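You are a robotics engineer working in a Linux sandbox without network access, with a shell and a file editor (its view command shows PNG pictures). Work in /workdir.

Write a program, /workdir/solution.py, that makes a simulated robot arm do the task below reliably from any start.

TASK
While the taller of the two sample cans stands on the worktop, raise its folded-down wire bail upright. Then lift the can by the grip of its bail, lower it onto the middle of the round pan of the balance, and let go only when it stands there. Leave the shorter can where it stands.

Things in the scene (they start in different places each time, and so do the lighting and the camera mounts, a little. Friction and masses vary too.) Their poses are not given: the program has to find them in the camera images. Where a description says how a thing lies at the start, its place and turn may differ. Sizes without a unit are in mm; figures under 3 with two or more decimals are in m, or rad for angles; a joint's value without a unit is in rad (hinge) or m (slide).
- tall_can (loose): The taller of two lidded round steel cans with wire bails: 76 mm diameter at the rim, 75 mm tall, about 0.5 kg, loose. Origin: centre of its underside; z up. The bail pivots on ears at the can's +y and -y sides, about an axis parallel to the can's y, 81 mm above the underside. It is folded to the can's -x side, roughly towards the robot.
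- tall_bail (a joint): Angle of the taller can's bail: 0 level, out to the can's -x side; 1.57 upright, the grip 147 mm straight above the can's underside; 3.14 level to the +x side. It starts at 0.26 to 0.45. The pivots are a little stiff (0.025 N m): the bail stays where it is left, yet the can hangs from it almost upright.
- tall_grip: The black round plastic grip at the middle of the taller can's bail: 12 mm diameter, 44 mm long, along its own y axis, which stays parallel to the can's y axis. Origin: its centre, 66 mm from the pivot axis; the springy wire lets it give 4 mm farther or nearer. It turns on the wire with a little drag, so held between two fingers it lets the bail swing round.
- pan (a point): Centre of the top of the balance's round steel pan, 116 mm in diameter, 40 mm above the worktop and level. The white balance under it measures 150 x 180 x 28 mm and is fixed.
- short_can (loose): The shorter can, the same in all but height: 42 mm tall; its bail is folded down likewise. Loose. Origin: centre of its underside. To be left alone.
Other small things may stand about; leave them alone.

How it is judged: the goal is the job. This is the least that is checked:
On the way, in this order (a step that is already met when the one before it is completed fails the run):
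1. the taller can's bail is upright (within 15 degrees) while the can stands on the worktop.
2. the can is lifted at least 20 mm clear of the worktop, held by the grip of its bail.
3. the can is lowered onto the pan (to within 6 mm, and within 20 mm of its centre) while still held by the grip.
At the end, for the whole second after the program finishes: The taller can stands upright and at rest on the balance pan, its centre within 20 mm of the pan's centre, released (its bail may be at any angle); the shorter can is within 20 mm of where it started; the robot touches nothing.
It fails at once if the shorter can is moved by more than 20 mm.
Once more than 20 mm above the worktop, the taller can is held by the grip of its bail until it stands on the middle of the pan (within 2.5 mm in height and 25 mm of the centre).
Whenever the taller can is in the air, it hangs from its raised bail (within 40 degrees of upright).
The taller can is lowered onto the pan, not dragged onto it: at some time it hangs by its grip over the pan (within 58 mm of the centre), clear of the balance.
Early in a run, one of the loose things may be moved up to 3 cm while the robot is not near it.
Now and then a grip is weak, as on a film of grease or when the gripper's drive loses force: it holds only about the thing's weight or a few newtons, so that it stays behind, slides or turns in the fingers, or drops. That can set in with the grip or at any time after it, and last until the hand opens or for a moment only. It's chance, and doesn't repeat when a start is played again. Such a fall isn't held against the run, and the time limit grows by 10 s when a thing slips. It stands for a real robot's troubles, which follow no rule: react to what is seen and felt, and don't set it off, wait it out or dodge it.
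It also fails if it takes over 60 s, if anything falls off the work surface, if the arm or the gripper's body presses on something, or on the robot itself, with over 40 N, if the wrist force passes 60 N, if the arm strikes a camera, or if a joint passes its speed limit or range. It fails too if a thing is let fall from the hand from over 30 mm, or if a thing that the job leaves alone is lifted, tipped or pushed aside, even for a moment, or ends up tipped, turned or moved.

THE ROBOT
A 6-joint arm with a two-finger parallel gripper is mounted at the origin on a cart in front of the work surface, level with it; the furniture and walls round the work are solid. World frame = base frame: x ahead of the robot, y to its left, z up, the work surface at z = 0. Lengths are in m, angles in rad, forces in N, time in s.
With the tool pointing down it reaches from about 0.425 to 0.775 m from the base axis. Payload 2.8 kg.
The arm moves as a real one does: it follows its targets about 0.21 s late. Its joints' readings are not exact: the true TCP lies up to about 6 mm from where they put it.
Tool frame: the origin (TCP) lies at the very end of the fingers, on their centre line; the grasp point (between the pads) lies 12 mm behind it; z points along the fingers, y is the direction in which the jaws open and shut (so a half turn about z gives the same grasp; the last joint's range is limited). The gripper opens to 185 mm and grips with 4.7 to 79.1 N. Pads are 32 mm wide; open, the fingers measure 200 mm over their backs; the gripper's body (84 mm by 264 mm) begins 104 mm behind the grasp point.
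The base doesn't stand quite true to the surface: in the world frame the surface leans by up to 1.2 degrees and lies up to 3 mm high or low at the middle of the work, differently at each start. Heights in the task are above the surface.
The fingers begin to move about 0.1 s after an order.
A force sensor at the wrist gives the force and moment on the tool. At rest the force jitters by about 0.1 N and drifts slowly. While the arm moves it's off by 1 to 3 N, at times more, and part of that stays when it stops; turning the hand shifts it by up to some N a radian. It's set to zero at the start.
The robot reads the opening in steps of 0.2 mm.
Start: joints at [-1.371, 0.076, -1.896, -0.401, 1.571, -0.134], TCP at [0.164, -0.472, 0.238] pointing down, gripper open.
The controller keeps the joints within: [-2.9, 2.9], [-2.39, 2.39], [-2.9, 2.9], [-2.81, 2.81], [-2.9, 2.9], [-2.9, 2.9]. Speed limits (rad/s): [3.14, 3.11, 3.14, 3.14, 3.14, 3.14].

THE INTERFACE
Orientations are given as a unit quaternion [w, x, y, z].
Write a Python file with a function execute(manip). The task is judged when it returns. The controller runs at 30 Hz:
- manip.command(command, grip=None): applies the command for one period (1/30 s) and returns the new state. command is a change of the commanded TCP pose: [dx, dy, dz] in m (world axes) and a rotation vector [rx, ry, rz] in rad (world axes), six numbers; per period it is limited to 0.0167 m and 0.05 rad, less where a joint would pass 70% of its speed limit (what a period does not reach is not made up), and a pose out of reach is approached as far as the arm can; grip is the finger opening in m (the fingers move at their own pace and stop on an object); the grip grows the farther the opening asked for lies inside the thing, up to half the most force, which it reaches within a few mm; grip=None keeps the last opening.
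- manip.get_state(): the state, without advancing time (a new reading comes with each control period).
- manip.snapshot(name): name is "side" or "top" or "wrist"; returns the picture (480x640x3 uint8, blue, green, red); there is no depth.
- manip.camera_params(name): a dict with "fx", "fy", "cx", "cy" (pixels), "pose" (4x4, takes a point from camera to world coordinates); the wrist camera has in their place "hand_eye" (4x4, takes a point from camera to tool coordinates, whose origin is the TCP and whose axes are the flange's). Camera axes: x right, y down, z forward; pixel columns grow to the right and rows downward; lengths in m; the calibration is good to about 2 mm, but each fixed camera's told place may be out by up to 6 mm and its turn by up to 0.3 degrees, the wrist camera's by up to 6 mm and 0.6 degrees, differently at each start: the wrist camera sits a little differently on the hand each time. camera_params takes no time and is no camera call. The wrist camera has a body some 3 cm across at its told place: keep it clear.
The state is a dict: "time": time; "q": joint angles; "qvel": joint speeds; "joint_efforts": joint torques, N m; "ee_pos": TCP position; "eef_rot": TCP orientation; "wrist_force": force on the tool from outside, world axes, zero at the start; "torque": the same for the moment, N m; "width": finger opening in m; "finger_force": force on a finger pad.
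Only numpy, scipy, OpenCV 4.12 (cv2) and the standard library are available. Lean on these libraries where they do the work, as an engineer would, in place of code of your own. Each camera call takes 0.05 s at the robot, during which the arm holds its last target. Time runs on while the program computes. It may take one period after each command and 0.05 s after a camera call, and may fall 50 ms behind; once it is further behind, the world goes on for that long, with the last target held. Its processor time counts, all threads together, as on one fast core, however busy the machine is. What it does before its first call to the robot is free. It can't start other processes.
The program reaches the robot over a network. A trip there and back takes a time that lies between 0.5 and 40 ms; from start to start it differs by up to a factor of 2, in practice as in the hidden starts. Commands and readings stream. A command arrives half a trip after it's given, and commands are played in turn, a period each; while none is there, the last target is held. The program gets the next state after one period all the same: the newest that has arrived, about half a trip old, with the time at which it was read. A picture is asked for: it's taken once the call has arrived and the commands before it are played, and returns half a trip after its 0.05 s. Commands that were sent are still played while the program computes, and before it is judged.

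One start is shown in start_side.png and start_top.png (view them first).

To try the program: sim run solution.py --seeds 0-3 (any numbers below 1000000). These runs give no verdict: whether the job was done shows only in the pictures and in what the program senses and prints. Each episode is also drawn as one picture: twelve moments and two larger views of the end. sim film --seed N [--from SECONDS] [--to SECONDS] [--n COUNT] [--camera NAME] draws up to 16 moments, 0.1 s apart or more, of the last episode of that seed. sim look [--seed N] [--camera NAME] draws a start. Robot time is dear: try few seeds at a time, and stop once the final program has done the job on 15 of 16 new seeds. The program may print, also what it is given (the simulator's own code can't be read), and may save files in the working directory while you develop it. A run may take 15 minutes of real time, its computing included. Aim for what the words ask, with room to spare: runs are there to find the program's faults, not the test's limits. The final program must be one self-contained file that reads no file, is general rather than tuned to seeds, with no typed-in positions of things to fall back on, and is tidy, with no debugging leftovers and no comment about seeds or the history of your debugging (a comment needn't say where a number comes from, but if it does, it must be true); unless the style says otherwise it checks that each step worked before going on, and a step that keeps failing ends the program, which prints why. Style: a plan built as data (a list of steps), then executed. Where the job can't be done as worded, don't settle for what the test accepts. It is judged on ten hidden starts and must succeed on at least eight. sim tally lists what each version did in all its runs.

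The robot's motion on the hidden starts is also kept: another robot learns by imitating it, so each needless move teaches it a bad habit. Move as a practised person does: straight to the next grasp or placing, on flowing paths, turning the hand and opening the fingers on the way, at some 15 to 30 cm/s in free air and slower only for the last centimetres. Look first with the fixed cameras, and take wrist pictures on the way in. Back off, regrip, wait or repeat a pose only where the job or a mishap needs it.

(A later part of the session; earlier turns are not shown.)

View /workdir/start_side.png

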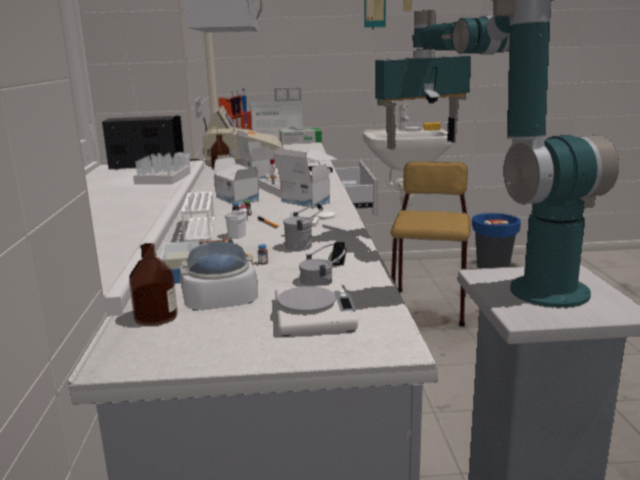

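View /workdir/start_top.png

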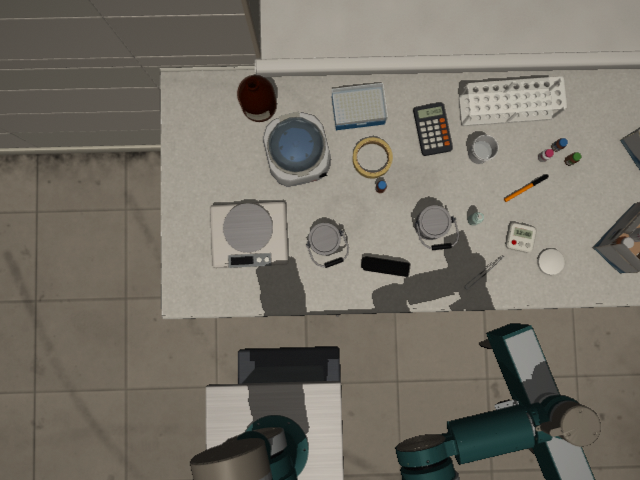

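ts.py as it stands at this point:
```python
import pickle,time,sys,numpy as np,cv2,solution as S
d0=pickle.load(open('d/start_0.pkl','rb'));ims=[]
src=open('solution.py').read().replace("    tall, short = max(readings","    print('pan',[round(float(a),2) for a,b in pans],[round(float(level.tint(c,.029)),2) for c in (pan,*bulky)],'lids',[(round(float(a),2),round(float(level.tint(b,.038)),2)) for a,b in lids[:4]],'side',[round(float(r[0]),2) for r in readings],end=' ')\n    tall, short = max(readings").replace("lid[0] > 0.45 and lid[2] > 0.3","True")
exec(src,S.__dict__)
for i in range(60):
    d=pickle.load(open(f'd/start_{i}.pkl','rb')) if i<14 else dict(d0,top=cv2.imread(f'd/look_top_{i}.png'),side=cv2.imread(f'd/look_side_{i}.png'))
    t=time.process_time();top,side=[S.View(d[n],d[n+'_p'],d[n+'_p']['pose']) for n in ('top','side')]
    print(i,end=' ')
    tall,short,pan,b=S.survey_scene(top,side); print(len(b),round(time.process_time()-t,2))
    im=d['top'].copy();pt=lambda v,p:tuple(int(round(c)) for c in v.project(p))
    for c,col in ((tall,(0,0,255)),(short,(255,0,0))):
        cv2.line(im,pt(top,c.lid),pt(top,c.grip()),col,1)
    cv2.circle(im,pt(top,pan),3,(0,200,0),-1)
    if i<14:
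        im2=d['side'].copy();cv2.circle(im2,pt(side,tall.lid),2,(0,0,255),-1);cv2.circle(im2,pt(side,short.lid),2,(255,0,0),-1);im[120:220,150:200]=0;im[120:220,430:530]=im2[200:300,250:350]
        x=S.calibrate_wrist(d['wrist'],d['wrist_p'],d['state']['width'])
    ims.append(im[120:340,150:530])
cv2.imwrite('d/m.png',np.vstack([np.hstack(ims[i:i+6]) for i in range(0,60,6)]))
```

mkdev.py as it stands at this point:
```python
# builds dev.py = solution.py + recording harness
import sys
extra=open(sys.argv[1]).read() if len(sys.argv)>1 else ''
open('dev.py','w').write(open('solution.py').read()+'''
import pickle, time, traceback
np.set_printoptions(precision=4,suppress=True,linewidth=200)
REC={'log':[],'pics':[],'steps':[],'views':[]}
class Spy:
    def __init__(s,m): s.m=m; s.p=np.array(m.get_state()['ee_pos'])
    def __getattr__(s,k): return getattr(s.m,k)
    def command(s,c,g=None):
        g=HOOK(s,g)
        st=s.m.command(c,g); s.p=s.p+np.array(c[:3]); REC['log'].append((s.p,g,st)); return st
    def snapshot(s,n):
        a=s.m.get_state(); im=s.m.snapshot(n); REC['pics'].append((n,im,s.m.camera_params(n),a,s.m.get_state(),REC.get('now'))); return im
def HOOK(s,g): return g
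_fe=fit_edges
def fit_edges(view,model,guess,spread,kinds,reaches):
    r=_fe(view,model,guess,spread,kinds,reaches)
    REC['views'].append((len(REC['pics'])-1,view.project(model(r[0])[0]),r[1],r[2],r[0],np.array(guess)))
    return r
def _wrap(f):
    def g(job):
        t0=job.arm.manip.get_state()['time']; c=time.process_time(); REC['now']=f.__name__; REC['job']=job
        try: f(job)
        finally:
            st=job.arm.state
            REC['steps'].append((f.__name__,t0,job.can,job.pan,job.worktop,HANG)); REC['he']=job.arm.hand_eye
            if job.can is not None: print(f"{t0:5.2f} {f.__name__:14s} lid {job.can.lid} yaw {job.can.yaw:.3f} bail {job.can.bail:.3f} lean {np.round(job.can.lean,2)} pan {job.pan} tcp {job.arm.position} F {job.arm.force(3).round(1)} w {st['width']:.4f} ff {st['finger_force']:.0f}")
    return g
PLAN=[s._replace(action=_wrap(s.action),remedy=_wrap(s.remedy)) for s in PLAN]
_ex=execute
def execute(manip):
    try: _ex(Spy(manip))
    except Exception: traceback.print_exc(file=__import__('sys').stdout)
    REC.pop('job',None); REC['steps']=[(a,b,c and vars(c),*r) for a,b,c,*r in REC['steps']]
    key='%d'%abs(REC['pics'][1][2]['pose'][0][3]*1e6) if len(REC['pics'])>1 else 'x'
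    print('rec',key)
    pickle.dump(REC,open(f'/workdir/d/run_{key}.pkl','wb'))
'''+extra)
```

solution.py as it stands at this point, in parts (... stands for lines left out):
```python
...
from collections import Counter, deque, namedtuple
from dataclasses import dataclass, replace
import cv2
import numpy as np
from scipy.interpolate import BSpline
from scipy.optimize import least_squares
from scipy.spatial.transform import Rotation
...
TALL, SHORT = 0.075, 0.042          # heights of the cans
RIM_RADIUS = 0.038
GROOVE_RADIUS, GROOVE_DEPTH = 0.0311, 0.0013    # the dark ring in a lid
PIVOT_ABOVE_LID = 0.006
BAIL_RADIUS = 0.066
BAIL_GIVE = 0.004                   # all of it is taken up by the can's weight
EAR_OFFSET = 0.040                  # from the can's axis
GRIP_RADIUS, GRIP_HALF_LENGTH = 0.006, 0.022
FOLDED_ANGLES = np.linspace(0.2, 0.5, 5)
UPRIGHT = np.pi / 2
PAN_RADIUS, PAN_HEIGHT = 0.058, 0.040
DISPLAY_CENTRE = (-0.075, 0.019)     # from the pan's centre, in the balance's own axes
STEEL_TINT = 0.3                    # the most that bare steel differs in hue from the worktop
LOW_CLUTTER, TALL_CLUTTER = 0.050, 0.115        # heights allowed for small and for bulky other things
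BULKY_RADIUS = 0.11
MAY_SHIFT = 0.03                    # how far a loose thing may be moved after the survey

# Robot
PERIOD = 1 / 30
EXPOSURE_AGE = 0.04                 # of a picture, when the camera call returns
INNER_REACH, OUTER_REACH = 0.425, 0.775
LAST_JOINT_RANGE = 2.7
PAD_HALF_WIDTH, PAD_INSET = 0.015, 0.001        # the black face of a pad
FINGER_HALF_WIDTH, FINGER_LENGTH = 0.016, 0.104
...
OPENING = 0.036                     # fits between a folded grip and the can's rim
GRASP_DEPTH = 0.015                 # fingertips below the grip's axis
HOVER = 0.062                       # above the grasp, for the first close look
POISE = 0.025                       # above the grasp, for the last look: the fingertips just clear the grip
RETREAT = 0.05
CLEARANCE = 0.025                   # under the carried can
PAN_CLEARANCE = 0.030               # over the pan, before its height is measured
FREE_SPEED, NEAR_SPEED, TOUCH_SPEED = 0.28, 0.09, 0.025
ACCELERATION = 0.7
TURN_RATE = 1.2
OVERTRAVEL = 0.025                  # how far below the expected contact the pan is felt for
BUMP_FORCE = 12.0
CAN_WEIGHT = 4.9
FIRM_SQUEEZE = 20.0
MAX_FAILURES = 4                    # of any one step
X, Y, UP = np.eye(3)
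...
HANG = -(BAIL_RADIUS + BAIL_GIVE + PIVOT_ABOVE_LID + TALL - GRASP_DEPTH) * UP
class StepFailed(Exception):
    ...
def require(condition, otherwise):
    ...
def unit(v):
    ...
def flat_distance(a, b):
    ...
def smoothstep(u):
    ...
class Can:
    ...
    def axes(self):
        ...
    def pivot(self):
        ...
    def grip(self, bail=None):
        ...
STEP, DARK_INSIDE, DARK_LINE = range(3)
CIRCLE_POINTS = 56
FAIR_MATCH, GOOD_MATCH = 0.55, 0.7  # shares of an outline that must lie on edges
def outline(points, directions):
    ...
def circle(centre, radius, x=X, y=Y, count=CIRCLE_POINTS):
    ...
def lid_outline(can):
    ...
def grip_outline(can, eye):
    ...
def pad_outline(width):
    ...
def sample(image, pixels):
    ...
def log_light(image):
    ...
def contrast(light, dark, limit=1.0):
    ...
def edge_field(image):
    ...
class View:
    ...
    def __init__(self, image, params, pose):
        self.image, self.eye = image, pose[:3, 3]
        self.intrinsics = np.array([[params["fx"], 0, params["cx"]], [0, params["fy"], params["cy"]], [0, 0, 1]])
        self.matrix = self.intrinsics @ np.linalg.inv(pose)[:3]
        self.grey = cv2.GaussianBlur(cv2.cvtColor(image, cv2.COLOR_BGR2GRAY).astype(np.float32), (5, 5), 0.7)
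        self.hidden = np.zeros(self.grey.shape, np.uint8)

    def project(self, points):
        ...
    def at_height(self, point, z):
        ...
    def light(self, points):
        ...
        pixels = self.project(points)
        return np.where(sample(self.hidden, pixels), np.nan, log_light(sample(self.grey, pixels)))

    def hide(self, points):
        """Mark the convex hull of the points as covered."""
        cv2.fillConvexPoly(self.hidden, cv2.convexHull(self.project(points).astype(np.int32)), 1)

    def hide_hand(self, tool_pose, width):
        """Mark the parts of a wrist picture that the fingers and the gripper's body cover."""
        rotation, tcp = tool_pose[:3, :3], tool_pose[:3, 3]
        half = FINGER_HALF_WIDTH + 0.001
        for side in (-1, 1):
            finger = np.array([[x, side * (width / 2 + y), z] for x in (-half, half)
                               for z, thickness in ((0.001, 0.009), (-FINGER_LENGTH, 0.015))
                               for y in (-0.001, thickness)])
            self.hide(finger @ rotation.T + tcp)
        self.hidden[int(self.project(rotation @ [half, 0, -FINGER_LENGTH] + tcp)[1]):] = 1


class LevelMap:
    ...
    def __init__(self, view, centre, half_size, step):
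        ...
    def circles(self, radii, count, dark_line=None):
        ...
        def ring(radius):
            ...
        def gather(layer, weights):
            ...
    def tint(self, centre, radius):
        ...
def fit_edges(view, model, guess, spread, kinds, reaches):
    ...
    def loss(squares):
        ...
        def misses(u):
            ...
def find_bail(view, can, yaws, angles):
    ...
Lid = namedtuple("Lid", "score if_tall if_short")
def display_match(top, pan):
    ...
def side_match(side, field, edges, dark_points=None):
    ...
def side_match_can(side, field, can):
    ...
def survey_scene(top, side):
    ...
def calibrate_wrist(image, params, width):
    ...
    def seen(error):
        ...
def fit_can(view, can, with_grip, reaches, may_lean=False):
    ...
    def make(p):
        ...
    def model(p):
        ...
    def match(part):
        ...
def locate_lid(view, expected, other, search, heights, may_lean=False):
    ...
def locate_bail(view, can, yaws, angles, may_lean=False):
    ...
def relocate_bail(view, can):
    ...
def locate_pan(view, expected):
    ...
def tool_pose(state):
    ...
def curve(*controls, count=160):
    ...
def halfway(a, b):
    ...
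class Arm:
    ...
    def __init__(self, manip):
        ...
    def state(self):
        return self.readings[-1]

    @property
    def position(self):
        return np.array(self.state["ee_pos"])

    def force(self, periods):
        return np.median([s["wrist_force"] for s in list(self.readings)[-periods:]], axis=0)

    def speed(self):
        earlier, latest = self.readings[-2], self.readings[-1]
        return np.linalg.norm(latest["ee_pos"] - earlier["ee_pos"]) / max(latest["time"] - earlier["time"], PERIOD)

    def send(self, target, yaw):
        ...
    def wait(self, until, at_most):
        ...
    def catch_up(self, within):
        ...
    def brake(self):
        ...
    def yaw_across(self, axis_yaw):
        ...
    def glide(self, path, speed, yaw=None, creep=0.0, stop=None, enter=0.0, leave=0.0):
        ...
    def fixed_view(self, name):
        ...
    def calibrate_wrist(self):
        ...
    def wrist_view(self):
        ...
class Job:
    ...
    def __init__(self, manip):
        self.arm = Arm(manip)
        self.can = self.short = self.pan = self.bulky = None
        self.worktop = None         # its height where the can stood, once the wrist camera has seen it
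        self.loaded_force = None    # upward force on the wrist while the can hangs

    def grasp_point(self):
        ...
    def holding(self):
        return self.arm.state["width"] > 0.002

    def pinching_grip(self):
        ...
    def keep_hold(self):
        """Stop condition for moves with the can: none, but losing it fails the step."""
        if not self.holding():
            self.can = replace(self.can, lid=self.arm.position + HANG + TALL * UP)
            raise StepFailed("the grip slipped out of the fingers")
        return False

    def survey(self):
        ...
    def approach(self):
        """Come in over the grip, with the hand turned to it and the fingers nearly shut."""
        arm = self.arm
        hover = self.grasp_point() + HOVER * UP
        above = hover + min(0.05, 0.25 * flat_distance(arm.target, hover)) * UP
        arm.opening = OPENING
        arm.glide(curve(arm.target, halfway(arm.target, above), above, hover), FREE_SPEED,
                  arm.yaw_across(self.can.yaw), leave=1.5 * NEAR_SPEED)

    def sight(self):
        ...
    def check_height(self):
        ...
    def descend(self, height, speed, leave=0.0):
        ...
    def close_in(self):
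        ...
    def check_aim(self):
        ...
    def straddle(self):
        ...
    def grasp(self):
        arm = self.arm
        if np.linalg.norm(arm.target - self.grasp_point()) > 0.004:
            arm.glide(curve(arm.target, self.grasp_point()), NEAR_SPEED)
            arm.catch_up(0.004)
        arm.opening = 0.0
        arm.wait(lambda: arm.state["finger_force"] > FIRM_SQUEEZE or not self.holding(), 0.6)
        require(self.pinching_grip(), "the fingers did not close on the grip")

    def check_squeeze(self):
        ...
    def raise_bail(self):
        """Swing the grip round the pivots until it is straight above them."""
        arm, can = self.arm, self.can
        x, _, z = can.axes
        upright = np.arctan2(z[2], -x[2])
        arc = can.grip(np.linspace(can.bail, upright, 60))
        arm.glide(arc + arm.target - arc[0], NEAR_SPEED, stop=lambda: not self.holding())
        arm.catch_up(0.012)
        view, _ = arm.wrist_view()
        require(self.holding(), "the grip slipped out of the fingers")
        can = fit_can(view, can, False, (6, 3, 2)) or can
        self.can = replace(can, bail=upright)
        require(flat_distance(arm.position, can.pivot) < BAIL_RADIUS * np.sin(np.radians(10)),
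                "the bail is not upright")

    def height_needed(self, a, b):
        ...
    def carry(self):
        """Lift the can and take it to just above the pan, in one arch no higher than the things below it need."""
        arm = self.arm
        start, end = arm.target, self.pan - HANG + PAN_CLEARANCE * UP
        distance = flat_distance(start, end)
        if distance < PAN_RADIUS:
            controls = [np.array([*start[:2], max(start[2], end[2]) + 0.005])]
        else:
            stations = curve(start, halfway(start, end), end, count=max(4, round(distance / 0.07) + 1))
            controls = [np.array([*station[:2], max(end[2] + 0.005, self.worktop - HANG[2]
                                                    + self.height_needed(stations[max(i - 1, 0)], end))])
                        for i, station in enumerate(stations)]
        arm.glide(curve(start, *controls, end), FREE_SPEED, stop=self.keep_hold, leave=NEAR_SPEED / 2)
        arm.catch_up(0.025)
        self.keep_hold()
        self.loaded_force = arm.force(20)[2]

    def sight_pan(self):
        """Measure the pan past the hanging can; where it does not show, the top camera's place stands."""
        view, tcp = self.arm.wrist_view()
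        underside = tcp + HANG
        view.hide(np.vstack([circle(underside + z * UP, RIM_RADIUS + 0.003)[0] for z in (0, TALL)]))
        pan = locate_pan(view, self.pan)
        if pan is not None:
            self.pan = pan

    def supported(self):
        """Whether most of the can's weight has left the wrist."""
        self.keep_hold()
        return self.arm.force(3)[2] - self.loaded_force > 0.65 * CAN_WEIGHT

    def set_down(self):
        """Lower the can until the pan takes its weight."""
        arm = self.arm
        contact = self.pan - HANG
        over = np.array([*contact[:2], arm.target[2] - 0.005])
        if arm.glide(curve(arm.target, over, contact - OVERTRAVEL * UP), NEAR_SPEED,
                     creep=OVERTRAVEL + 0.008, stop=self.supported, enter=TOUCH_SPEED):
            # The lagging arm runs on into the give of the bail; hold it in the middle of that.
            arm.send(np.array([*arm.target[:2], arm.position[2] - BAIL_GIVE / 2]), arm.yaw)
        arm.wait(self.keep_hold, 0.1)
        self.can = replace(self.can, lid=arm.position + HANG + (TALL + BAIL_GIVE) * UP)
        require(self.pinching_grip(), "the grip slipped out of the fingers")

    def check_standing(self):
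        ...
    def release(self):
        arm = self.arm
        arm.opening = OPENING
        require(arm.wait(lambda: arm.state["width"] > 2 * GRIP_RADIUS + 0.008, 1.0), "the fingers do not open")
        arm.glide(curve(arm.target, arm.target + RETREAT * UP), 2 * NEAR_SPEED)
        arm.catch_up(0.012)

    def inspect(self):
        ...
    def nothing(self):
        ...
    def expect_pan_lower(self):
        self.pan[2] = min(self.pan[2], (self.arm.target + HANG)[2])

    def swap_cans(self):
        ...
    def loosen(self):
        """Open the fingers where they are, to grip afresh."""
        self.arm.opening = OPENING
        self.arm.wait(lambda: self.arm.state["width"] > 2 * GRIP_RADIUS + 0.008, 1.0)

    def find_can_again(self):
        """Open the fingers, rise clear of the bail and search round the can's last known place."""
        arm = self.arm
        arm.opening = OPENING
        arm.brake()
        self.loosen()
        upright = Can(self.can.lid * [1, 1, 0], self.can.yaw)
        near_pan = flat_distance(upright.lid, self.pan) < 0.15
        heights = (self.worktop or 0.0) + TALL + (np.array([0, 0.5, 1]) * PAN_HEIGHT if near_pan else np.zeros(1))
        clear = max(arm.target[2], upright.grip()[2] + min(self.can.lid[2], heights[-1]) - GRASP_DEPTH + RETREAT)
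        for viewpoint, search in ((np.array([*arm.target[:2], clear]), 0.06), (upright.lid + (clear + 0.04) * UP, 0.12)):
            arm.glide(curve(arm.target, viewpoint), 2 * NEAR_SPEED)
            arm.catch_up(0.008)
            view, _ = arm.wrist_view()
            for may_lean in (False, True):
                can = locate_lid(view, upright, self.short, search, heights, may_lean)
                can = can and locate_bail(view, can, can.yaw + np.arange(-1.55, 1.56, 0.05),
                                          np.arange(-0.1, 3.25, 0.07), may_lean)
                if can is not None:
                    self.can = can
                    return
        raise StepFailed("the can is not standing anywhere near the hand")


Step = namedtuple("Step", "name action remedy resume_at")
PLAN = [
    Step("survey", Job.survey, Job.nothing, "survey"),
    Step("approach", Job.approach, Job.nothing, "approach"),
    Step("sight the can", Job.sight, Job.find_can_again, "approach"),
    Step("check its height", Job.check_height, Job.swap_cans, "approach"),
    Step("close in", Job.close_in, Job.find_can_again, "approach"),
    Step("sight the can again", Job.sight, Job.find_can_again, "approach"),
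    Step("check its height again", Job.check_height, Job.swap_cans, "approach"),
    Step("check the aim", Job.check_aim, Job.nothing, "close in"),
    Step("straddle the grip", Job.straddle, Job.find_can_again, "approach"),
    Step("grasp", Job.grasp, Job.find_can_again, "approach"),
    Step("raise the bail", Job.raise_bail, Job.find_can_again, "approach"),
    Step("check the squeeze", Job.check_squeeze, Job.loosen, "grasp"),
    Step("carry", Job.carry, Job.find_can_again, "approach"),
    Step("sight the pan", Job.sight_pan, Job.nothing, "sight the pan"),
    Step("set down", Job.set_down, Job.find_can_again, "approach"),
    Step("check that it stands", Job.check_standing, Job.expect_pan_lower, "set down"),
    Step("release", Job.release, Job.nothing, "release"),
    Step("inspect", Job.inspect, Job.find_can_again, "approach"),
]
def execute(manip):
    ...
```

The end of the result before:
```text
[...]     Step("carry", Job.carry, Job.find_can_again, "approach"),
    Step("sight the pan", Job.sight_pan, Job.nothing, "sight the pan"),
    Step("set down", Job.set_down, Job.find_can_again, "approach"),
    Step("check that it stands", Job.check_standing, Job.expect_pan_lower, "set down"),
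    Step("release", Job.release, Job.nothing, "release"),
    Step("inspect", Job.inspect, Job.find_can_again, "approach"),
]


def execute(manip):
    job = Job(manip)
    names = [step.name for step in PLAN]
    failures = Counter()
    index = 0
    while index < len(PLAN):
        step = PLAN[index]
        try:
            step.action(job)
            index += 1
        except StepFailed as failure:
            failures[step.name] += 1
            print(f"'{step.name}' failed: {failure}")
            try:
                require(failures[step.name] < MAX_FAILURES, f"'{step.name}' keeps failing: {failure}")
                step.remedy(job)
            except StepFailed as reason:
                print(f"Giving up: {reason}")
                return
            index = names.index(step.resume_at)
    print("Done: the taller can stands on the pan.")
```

```bash
cd /workdir; python3 - <<'E'
s=open('solution.py').read()
def rep(a,b):
    global s
    assert s.count(a)==1,(a,s.count(a)); s=s.replace(a,b)
rep('''        return self.arm.state["width"] > 0.002
''','''        pressing = max(s["finger_force"] for s in self.arm.latest(5)) > 0.5
        return pressing and not self.fingers_shut()

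    def fingers_shut(self):
        return self.arm.state["width"] < 0.002
''')
rep('''> FIRM_SQUEEZE or not self.holding(), 0.6)''','''> FIRM_SQUEEZE or self.fingers_shut(), 0.6)''')
rep('''    def force(self, periods):
        return np.median([s["wrist_force"] for s in list(self.readings)[-periods:]], axis=0)
''','''    def latest(self, periods):
        return list(self.readings)[-periods:]

    def force(self, periods):
        return np.median([s["wrist_force"] for s in self.latest(periods)], axis=0)
''')
rep("earlier, latest = self.readings[-2], self.readings[-1]","earlier, latest = self.latest(2)")
rep('''"""Stop condition for moves with the can: none, but losing it fails the step."""''','''"""Stop condition that lets a move run on, but fails the step if the can is lost."""''')
rep("require(flat_distance(arm.position, can.pivot)","require(flat_distance(arm.target, can.pivot)")
rep("self.loaded_force = arm.force(20)[2]","self.loaded_force = arm.force(12)[2]")
rep('''        self.keep_hold()
        return self.arm.force(3)''','''        self.keep_hold()
        self.loaded_force = min(self.loaded_force, self.arm.force(12)[2])
        return self.arm.force(3)''')
a=s.index('    def sight_pan');b=s.index('    def supported')
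s=s[:a]+'''    def sight_pan(self):
        """Measure how low the can hangs, and the pan past it. What does not show stays as it was known."""
        view, tcp = self.arm.wrist_view()
        expected = Can(tcp + HANG + TALL * UP)
        can = locate_lid(view, expected, self.short, 0.012, expected.lid[2] - np.array([0, 0.01])) or expected
        self.hang = HANG - max(0.0, expected.lid[2] - can.lid[2]) * UP
        view.hide(np.vstack([circle(can.lid - depth * UP, RIM_RADIUS + 0.003)[0] for depth in (0, TALL)]))
        pan = locate_pan(view, self.pan)
        if pan is not None:
            self.pan = pan

'''+s[b:]
rep("contact = self.pan - HANG","contact = self.pan - self.hang")
rep("arm.position + HANG + (TALL + BAIL_GIVE)","arm.position + self.hang + (TALL + BAIL_GIVE)")
rep("(self.arm.target + HANG)[2]","(self.arm.target + self.hang)[2]")
rep("        self.loaded_force = None ","        self.hang = HANG            # longer if the grip has slid down the pads\n        self.loaded_force = None ")
rep("DISPLAY_CENTRE = (-0.075, 0.019)     #","DISPLAY_CENTRE = (-0.075, 0.019)    #")
rep('''        arm.opening = OPENING
        require(arm.wait(lambda: arm.state["width"] > 2 * GRIP_RADIUS + 0.008, 1.0), "the fingers do not open")
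''','''        self.loosen()
''')
rep('''        self.arm.wait(lambda: self.arm.state["width"] > 2 * GRIP_RADIUS + 0.008, 1.0)
''','''        require(self.arm.wait(lambda: self.arm.state["width"] > 2 * GRIP_RADIUS + 0.008, 1.0),
                "the fingers do not open")
''')
rep('"""Open the fingers where they are, to grip afresh."""','"""Open the fingers where they are."""')
rep("        self.intrinsics = np","        intrinsics = np");rep("self.intrinsics @","intrinsics @")
rep("def hide_hand(self, tool_pose, width)","def hide_hand(self, pose, width)");rep("tool_pose[:3, :3], tool_pose[:3, 3]","pose[:3, :3], pose[:3, 3]")
open('solution.py','w').write(s)
E
sed -i 's/job.worktop,HANG/job.worktop,job.hang/; s/ff {st\[.finger_force.\]:.0f}/& hang {job.hang[2]:.4f}/' mkdev.py
python3 - <<'E'
import pickle,numpy as np,cv2,solution as S
d=pickle.load(open('d/start_0.pkl','rb'));t,s=[S.View(d[n],d[n+'_p'],d[n+'_p']['pose']) for n in('top','side')]
for n,a,b in(('pan',(217.3,239.7),(302.7,319)),('vial',(384.7,192.3),(250.3,251)),('dome',(310,157),(209,246)),('stapler',(368,306),(363,261))):
    X=cv2.triangulatePoints(t.matrix,s.matrix,np.array(a,float),np.array(b,float));print(n,(X[:3]/X[3]).ravel().round(3))
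E
python3 mkdev.py; sim run dev.py --seeds 20,23,24,25 | cut -c1-235 | grep -v -e check_ -e approach -e close_in -e printed -e grasp\  -e release
```

```text
pan [0.508 0.146 0.034]
vial [ 0.621 -0.247  0.037]
dome [ 0.692 -0.073  0.107]
stapler [ 0.353 -0.207  0.017]
seed 20: ran (11.52 s, 0.63 s of it while the program computed)
  peaks (forces smoothed over 0.04 s; joint_speed as a share of its limit): {'wrist_N': 6.53, 'joint_speed': 0.21}
     0.00 survey         lid [ 0.5347 -0.3395  0.075 ] yaw 0.280 bail 0.425 lean [0. 0.] pan [0.4466 0.1196 0.04  ] tcp [ 0.1637 -0.4719  0.2377] F [0. 0. 0.] w 0.1846 ff 0 hang -0.1360
     2.11 sight          lid [ 0.5379 -0.3315  0.07  ] yaw 0.260 bail 0.360 lean [-0.  0.] pan [0.4466 0.1196 0.04  ] tcp [ 0.4677 -0.3615  0.1827] F [1.7 0.5 0.8] w 0.0360 ff 0 hang -0.1360
     2.73 sight          lid [ 0.5351 -0.3552  0.0707] yaw 0.264 bail 0.365 lean [-0.   -0.01] pan [0.4466 0.1196 0.04  ] tcp [ 0.4786 -0.3489  0.1181] F [0.3 0.7 0.1] w 0.0360 ff 0 hang -0.1360
    'check the aim' failed: the grip is not below the fingers
     2.86 nothing        lid [ 0.5351 -0.3552  0.0707] yaw 0.264 bail 0.365 lean [-0.   -0.01] pan [0.4466 0.1196 0.04  ] tcp [ 0.4786 -0.3489  0.1181] F [0.3 0.7 0.1] w 0.0360 ff 0 hang -0.1360
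     3.16 sight          lid [ 0.5352 -0.3566  0.0716] yaw 0.259 bail 0.355 lean [-0. -0.] pan [0.4466 0.1196 0.04  ] tcp [ 0.4774 -0.3637  0.1107] F [0.2 0.5 0.7] w 0.0360 ff 0 hang -0.1360
     3.34 straddle       lid [ 0.5351 -0.3547  0.0702] yaw 0.259 bail 0.360 lean [-0.01 -0.01] pan [0.4466 0.1196 0.0352] tcp [ 0.476  -0.373   0.0926] F [ 0.6 -0.1  0.3] w 0.0360 ff 0 hang -0.1360
     4.09 raise_bail     lid [ 0.5359 -0.3556  0.0711] yaw 0.259 bail 1.577 lean [0. 0.] pan [0.4466 0.1196 0.0352] tcp [ 0.5289 -0.3589  0.1297] F [-0.2  0.5 -0.4] w 0.0113 ff 40 hang -0.1360
     5.20 carry          lid [ 0.5359 -0.3556  0.0711] yaw 0.259 bail 1.577 lean [0. 0.] pan [0.4466 0.1196 0.0352] tcp [0.4512 0.0976 0.2094] F [ 0.4  1.9 -4.7] w 0.0113 ff 40 hang -0.1360
     7.83 sight_pan      lid [ 0.5359 -0.3556  0.0711] yaw 0.259 bail 1.577 lean [0. 0.] pan [0.4466 0.1196 0.0352] tcp [0.4493 0.1078 0.2077] F [ 0.4  1.8 -4.7] w 0.0113 ff 40 hang -0.1364
     7.97 set_down       lid [0.447  0.1192 0.1065] yaw 0.259 bail 1.577 lean [0. 0.] pan [0.4466 0.1196 0.0352] tcp [0.447  0.1192 0.1638] F [-0.1  1.  -1. ] w 0.0113 ff 40 hang -0.1364
    10.04 inspect        lid [0.4465 0.1206 0.1053] yaw 0.259 bail 1.577 lean [-0.  0.] pan [0.4466 0.1196 0.0352] tcp [0.4473 0.1192 0.21  ] F [ 0.6 -0.   0.4] w 0.0360 ff 0 hang -0.1364
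    Done: the taller can stands on the pan.
    rec 359450
seed 23: ran (10.26 s, 0.3 s of it while the program computed)
  peaks (forces smoothed over 0.04 s; joint_speed as a share of its limit): {'wrist_N': 7.15, 'joint_speed': 0.31}
     0.00 survey         lid [ 0.4088 -0.3475  0.075 ] yaw 0.080 bail 0.425 lean [0. 0.] pan [0.5696 0.1196 0.04  ] tcp [ 0.1637 -0.4719  0.2377] F [0. 0. 0.] w 0.1846 ff 0 hang -0.1360
     1.70 sight          lid [ 0.4201 -0.36    0.0687] yaw 0.126 bail 0.433 lean [-0.01  0.  ] pan [0.5696 0.1196 0.04  ] tcp [ 0.3428 -0.359   0.1823] F [ 0.4 -0.7  1.2] w 0.0360 ff 0 hang -0.1360
     2.32 sight          lid [ 0.4191 -0.3605  0.0713] yaw 0.124 bail 0.428 lean [-0.01 -0.  ] pan [0.5696 0.1196 0.04  ] tcp [ 0.3603 -0.3671  0.1201] F [ 0.3 -0.5 -0.7] w 0.0360 ff 0 hang -0.1360
     2.40 straddle       lid [ 0.419  -0.3604  0.0722] yaw 0.122 bail 0.427 lean [-0.01  0.  ] pan [0.5696 0.1196 0.0372] tcp [ 0.3602 -0.3669  0.0956] F [ 0.3 -0.8  0.3] w 0.0360 ff 0 hang -0.1360
     3.14 raise_bail     lid [ 0.4205 -0.3616  0.072 ] yaw 0.122 bail 1.569 lean [-0.01  0.  ] pan [0.5696 0.1196 0.0372] tcp [ 0.4142 -0.3616  0.1298] F [ 0.  -0.2  0.3] w 0.0113 ff 40 hang -0.1360
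     4.22 carry          lid [ 0.4205 -0.3616  0.072 ] yaw 0.122 bail 1.569 lean [-0.01  0.  ] pan [0.5696 0.1196 0.0372] tcp [0.5622 0.098  0.2097] F [ 0.9  0.4 -4.8] w 0.0113 ff 40 hang -0.1360
     6.79 sight_pan      lid [ 0.4205 -0.3616  0.072 ] yaw 0.122 bail 1.569 lean [-0.01  0.  ] pan [0.5658 0.1246 0.0316] tcp [0.5651 0.108  0.2075] F [ 0.7  0.4 -4.9] w 0.0113 ff 40 hang -0.1360
     6.93 set_down       lid [0.5666 0.1239 0.1087] yaw 0.122 bail 1.569 lean [-0.01  0.  ] pan [0.5658 0.1246 0.0316] tcp [0.5666 0.1239 0.1657] F [ 0.6 -0.9 -0.7] w 0.0113 ff 40 hang -0.1360
     8.87 inspect        lid [0.566  0.1232 0.1066] yaw 0.122 bail 1.569 lean [-0.  0.] pan [0.5658 0.1246 0.0316] tcp [0.5666 0.1239 0.2119] F [-0.2 -1.   0.5] w 0.0360 ff 0 hang -0.1360
    Done: the taller can stands on the pan.
    rec 343196
seed 24: ran (10.81 s, 0.26 s of it while the program computed)
  peaks (forces smoothed over 0.04 s; joint_speed as a share of its limit): {'wrist_N': 5.95, 'joint_speed': 0.21}
     0.00 survey         lid [ 0.5404 -0.3815  0.075 ] yaw 0.320 bail 0.425 lean [0. 0.] pan [0.4628 0.0474 0.04  ] tcp [ 0.1637 -0.4719  0.2377] F [0. 0. 0.] w 0.1846 ff 0 hang -0.1360
     1.98 sight          lid [ 0.5396 -0.4207  0.0612] yaw 0.273 bail 0.375 lean [ 0.01 -0.  ] pan [0.4628 0.0474 0.04  ] tcp [ 0.4761 -0.4036  0.1763] F [0.7 0.5 0.3] w 0.0360 ff 0 hang -0.1360
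     2.78 sight          lid [ 0.5376 -0.4201  0.0631] yaw 0.268 bail 0.380 lean [ 0.01 -0.  ] pan [0.4628 0.0474 0.04  ] tcp [ 0.4816 -0.4379  0.1085] F [ 0.4  0.  -0.6] w 0.0360 ff 0 hang -0.1360
     2.92 straddle       lid [ 0.5376 -0.4202  0.0645] yaw 0.275 bail 0.380 lean [ 0.01 -0.  ] pan [0.4628 0.0474 0.0295] tcp [ 0.4785 -0.4368  0.084 ] F [0.4 1.  0.2] w 0.0360 ff 0 hang -0.1360
     3.66 raise_bail     lid [ 0.5386 -0.4198  0.0654] yaw 0.275 bail 1.575 lean [0. 0.] pan [0.4628 0.0474 0.0295] tcp [ 0.5322 -0.4228  0.1212] F [-0.2  0.1  0. ] w 0.0113 ff 40 hang -0.1360
     4.77 carry          lid [ 0.5386 -0.4198  0.0654] yaw 0.275 bail 1.575 lean [0. 0.] pan [0.4628 0.0474 0.0295] tcp [0.4645 0.0413 0.2161] F [-0.2  0.7 -3.5] w 0.0113 ff 40 hang -0.1360
     7.57 sight_pan      lid [ 0.5386 -0.4198  0.0654] yaw 0.275 bail 1.575 lean [0. 0.] pan [0.4618 0.0383 0.0331] tcp [0.463  0.0443 0.2073] F [-0.4  0.6 -3.5] w 0.0113 ff 40 hang -0.1365
     7.65 set_down       lid [0.4622 0.0386 0.1115] yaw 0.275 bail 1.575 lean [0. 0.] pan [0.4618 0.0383 0.0331] tcp [0.4622 0.0386 0.169 ] F [ 0.1  1.  -0.9] w 0.0113 ff 40 hang -0.1365
     9.42 inspect        lid [0.4632 0.0405 0.1119] yaw 0.275 bail 1.575 lean [ 0. -0.] pan [0.4618 0.0383 0.0331] tcp [0.4626 0.0383 0.2155] F [-0.2  0.6  1.1] w 0.0360 ff 0 hang -0.1365
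    Done: the taller can stands on the pan.
    rec 350889
seed 25: ran (10.07 s, 0.24 s of it while the program computed)
  peaks (forces smoothed over 0.04 s; joint_speed as a share of its limit): {'wrist_N': 6.04, 'joint_speed': 0.25}
     0.00 survey         lid [ 0.4918 -0.2571  0.075 ] yaw 0.520 bail 0.425 lean [0. 0.] pan [0.515 0.035 0.04 ] tcp [ 0.1637 -0.4719  0.2377] F [0. 0. 0.] w 0.1846 ff 0 hang -0.1360
     2.08 sight          lid [ 0.5006 -0.2572  0.0647] yaw 0.437 bail 0.344 lean [-0.    0.01] pan [0.515 0.035 0.04 ] tcp [ 0.433  -0.295   0.1827] F [ 1.7 -0.9  1. ] w 0.0360 ff 0 hang -0.1360
     2.73 sight          lid [ 0.4995 -0.2575  0.0671] yaw 0.435 bail 0.354 lean [0. 0.] pan [0.515 0.035 0.04 ] tcp [ 0.4455 -0.2844  0.1121] F [ 0.3 -0.2 -0.5] w 0.0360 ff 0 hang -0.1360
     2.82 straddle       lid [ 0.4993 -0.2573  0.0676] yaw 0.435 bail 0.353 lean [0. 0.] pan [0.515  0.035  0.0326] tcp [ 0.4439 -0.283   0.0868] F [-0.9 -0.3 -0.3] w 0.0360 ff 0 hang -0.1360
     3.60 raise_bail     lid [ 0.5007 -0.2584  0.067 ] yaw 0.435 bail 1.570 lean [0. 0.] pan [0.515  0.035  0.0326] tcp [ 0.4955 -0.2607  0.1259] F [-0.6  0.4 -0.1] w 0.0113 ff 40 hang -0.1360
     4.75 carry          lid [ 0.5007 -0.2584  0.067 ] yaw 0.435 bail 1.570 lean [0. 0.] pan [0.515  0.035  0.0326] tcp [0.5149 0.0188 0.2128] F [-0.3  0.6 -4.3] w 0.0113 ff 40 hang -0.1360
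     6.75 sight_pan      lid [ 0.5007 -0.2584  0.067 ] yaw 0.435 bail 1.570 lean [0. 0.] pan [0.5181 0.0412 0.0262] tcp [0.515  0.0272 0.2065] F [-0.6  0.7 -4.3] w 0.0113 ff 40 hang -0.1360
     6.84 set_down       lid [0.5184 0.0403 0.106 ] yaw 0.435 bail 1.570 lean [0. 0.] pan [0.5181 0.0412 0.0262] tcp [0.5184 0.0403 0.163 ] F [ 0.2  0.2 -0.5] w 0.0113 ff 40 hang -0.1360
     8.68 inspect        lid [0.5183 0.0395 0.1062] yaw 0.435 bail 1.570 lean [-0.    0.01] pan [0.5181 0.0412 0.0262] tcp [0.5188 0.0406 0.2095] F [-0.2  0.5  1.3] w 0.0360 ff 0 hang -0.1360
    Done: the taller can stands on the pan.
    rec 373386
seed 20 drawn, picture: /workdir/pics/film_40_20.png
seed 23 drawn, picture: /workdir/pics/film_40_23.png
seed 24 drawn, picture: /workdir/pics/film_40_24.png
seed 25 drawn, picture: /workdir/pics/film_40_25.png
4 run
```

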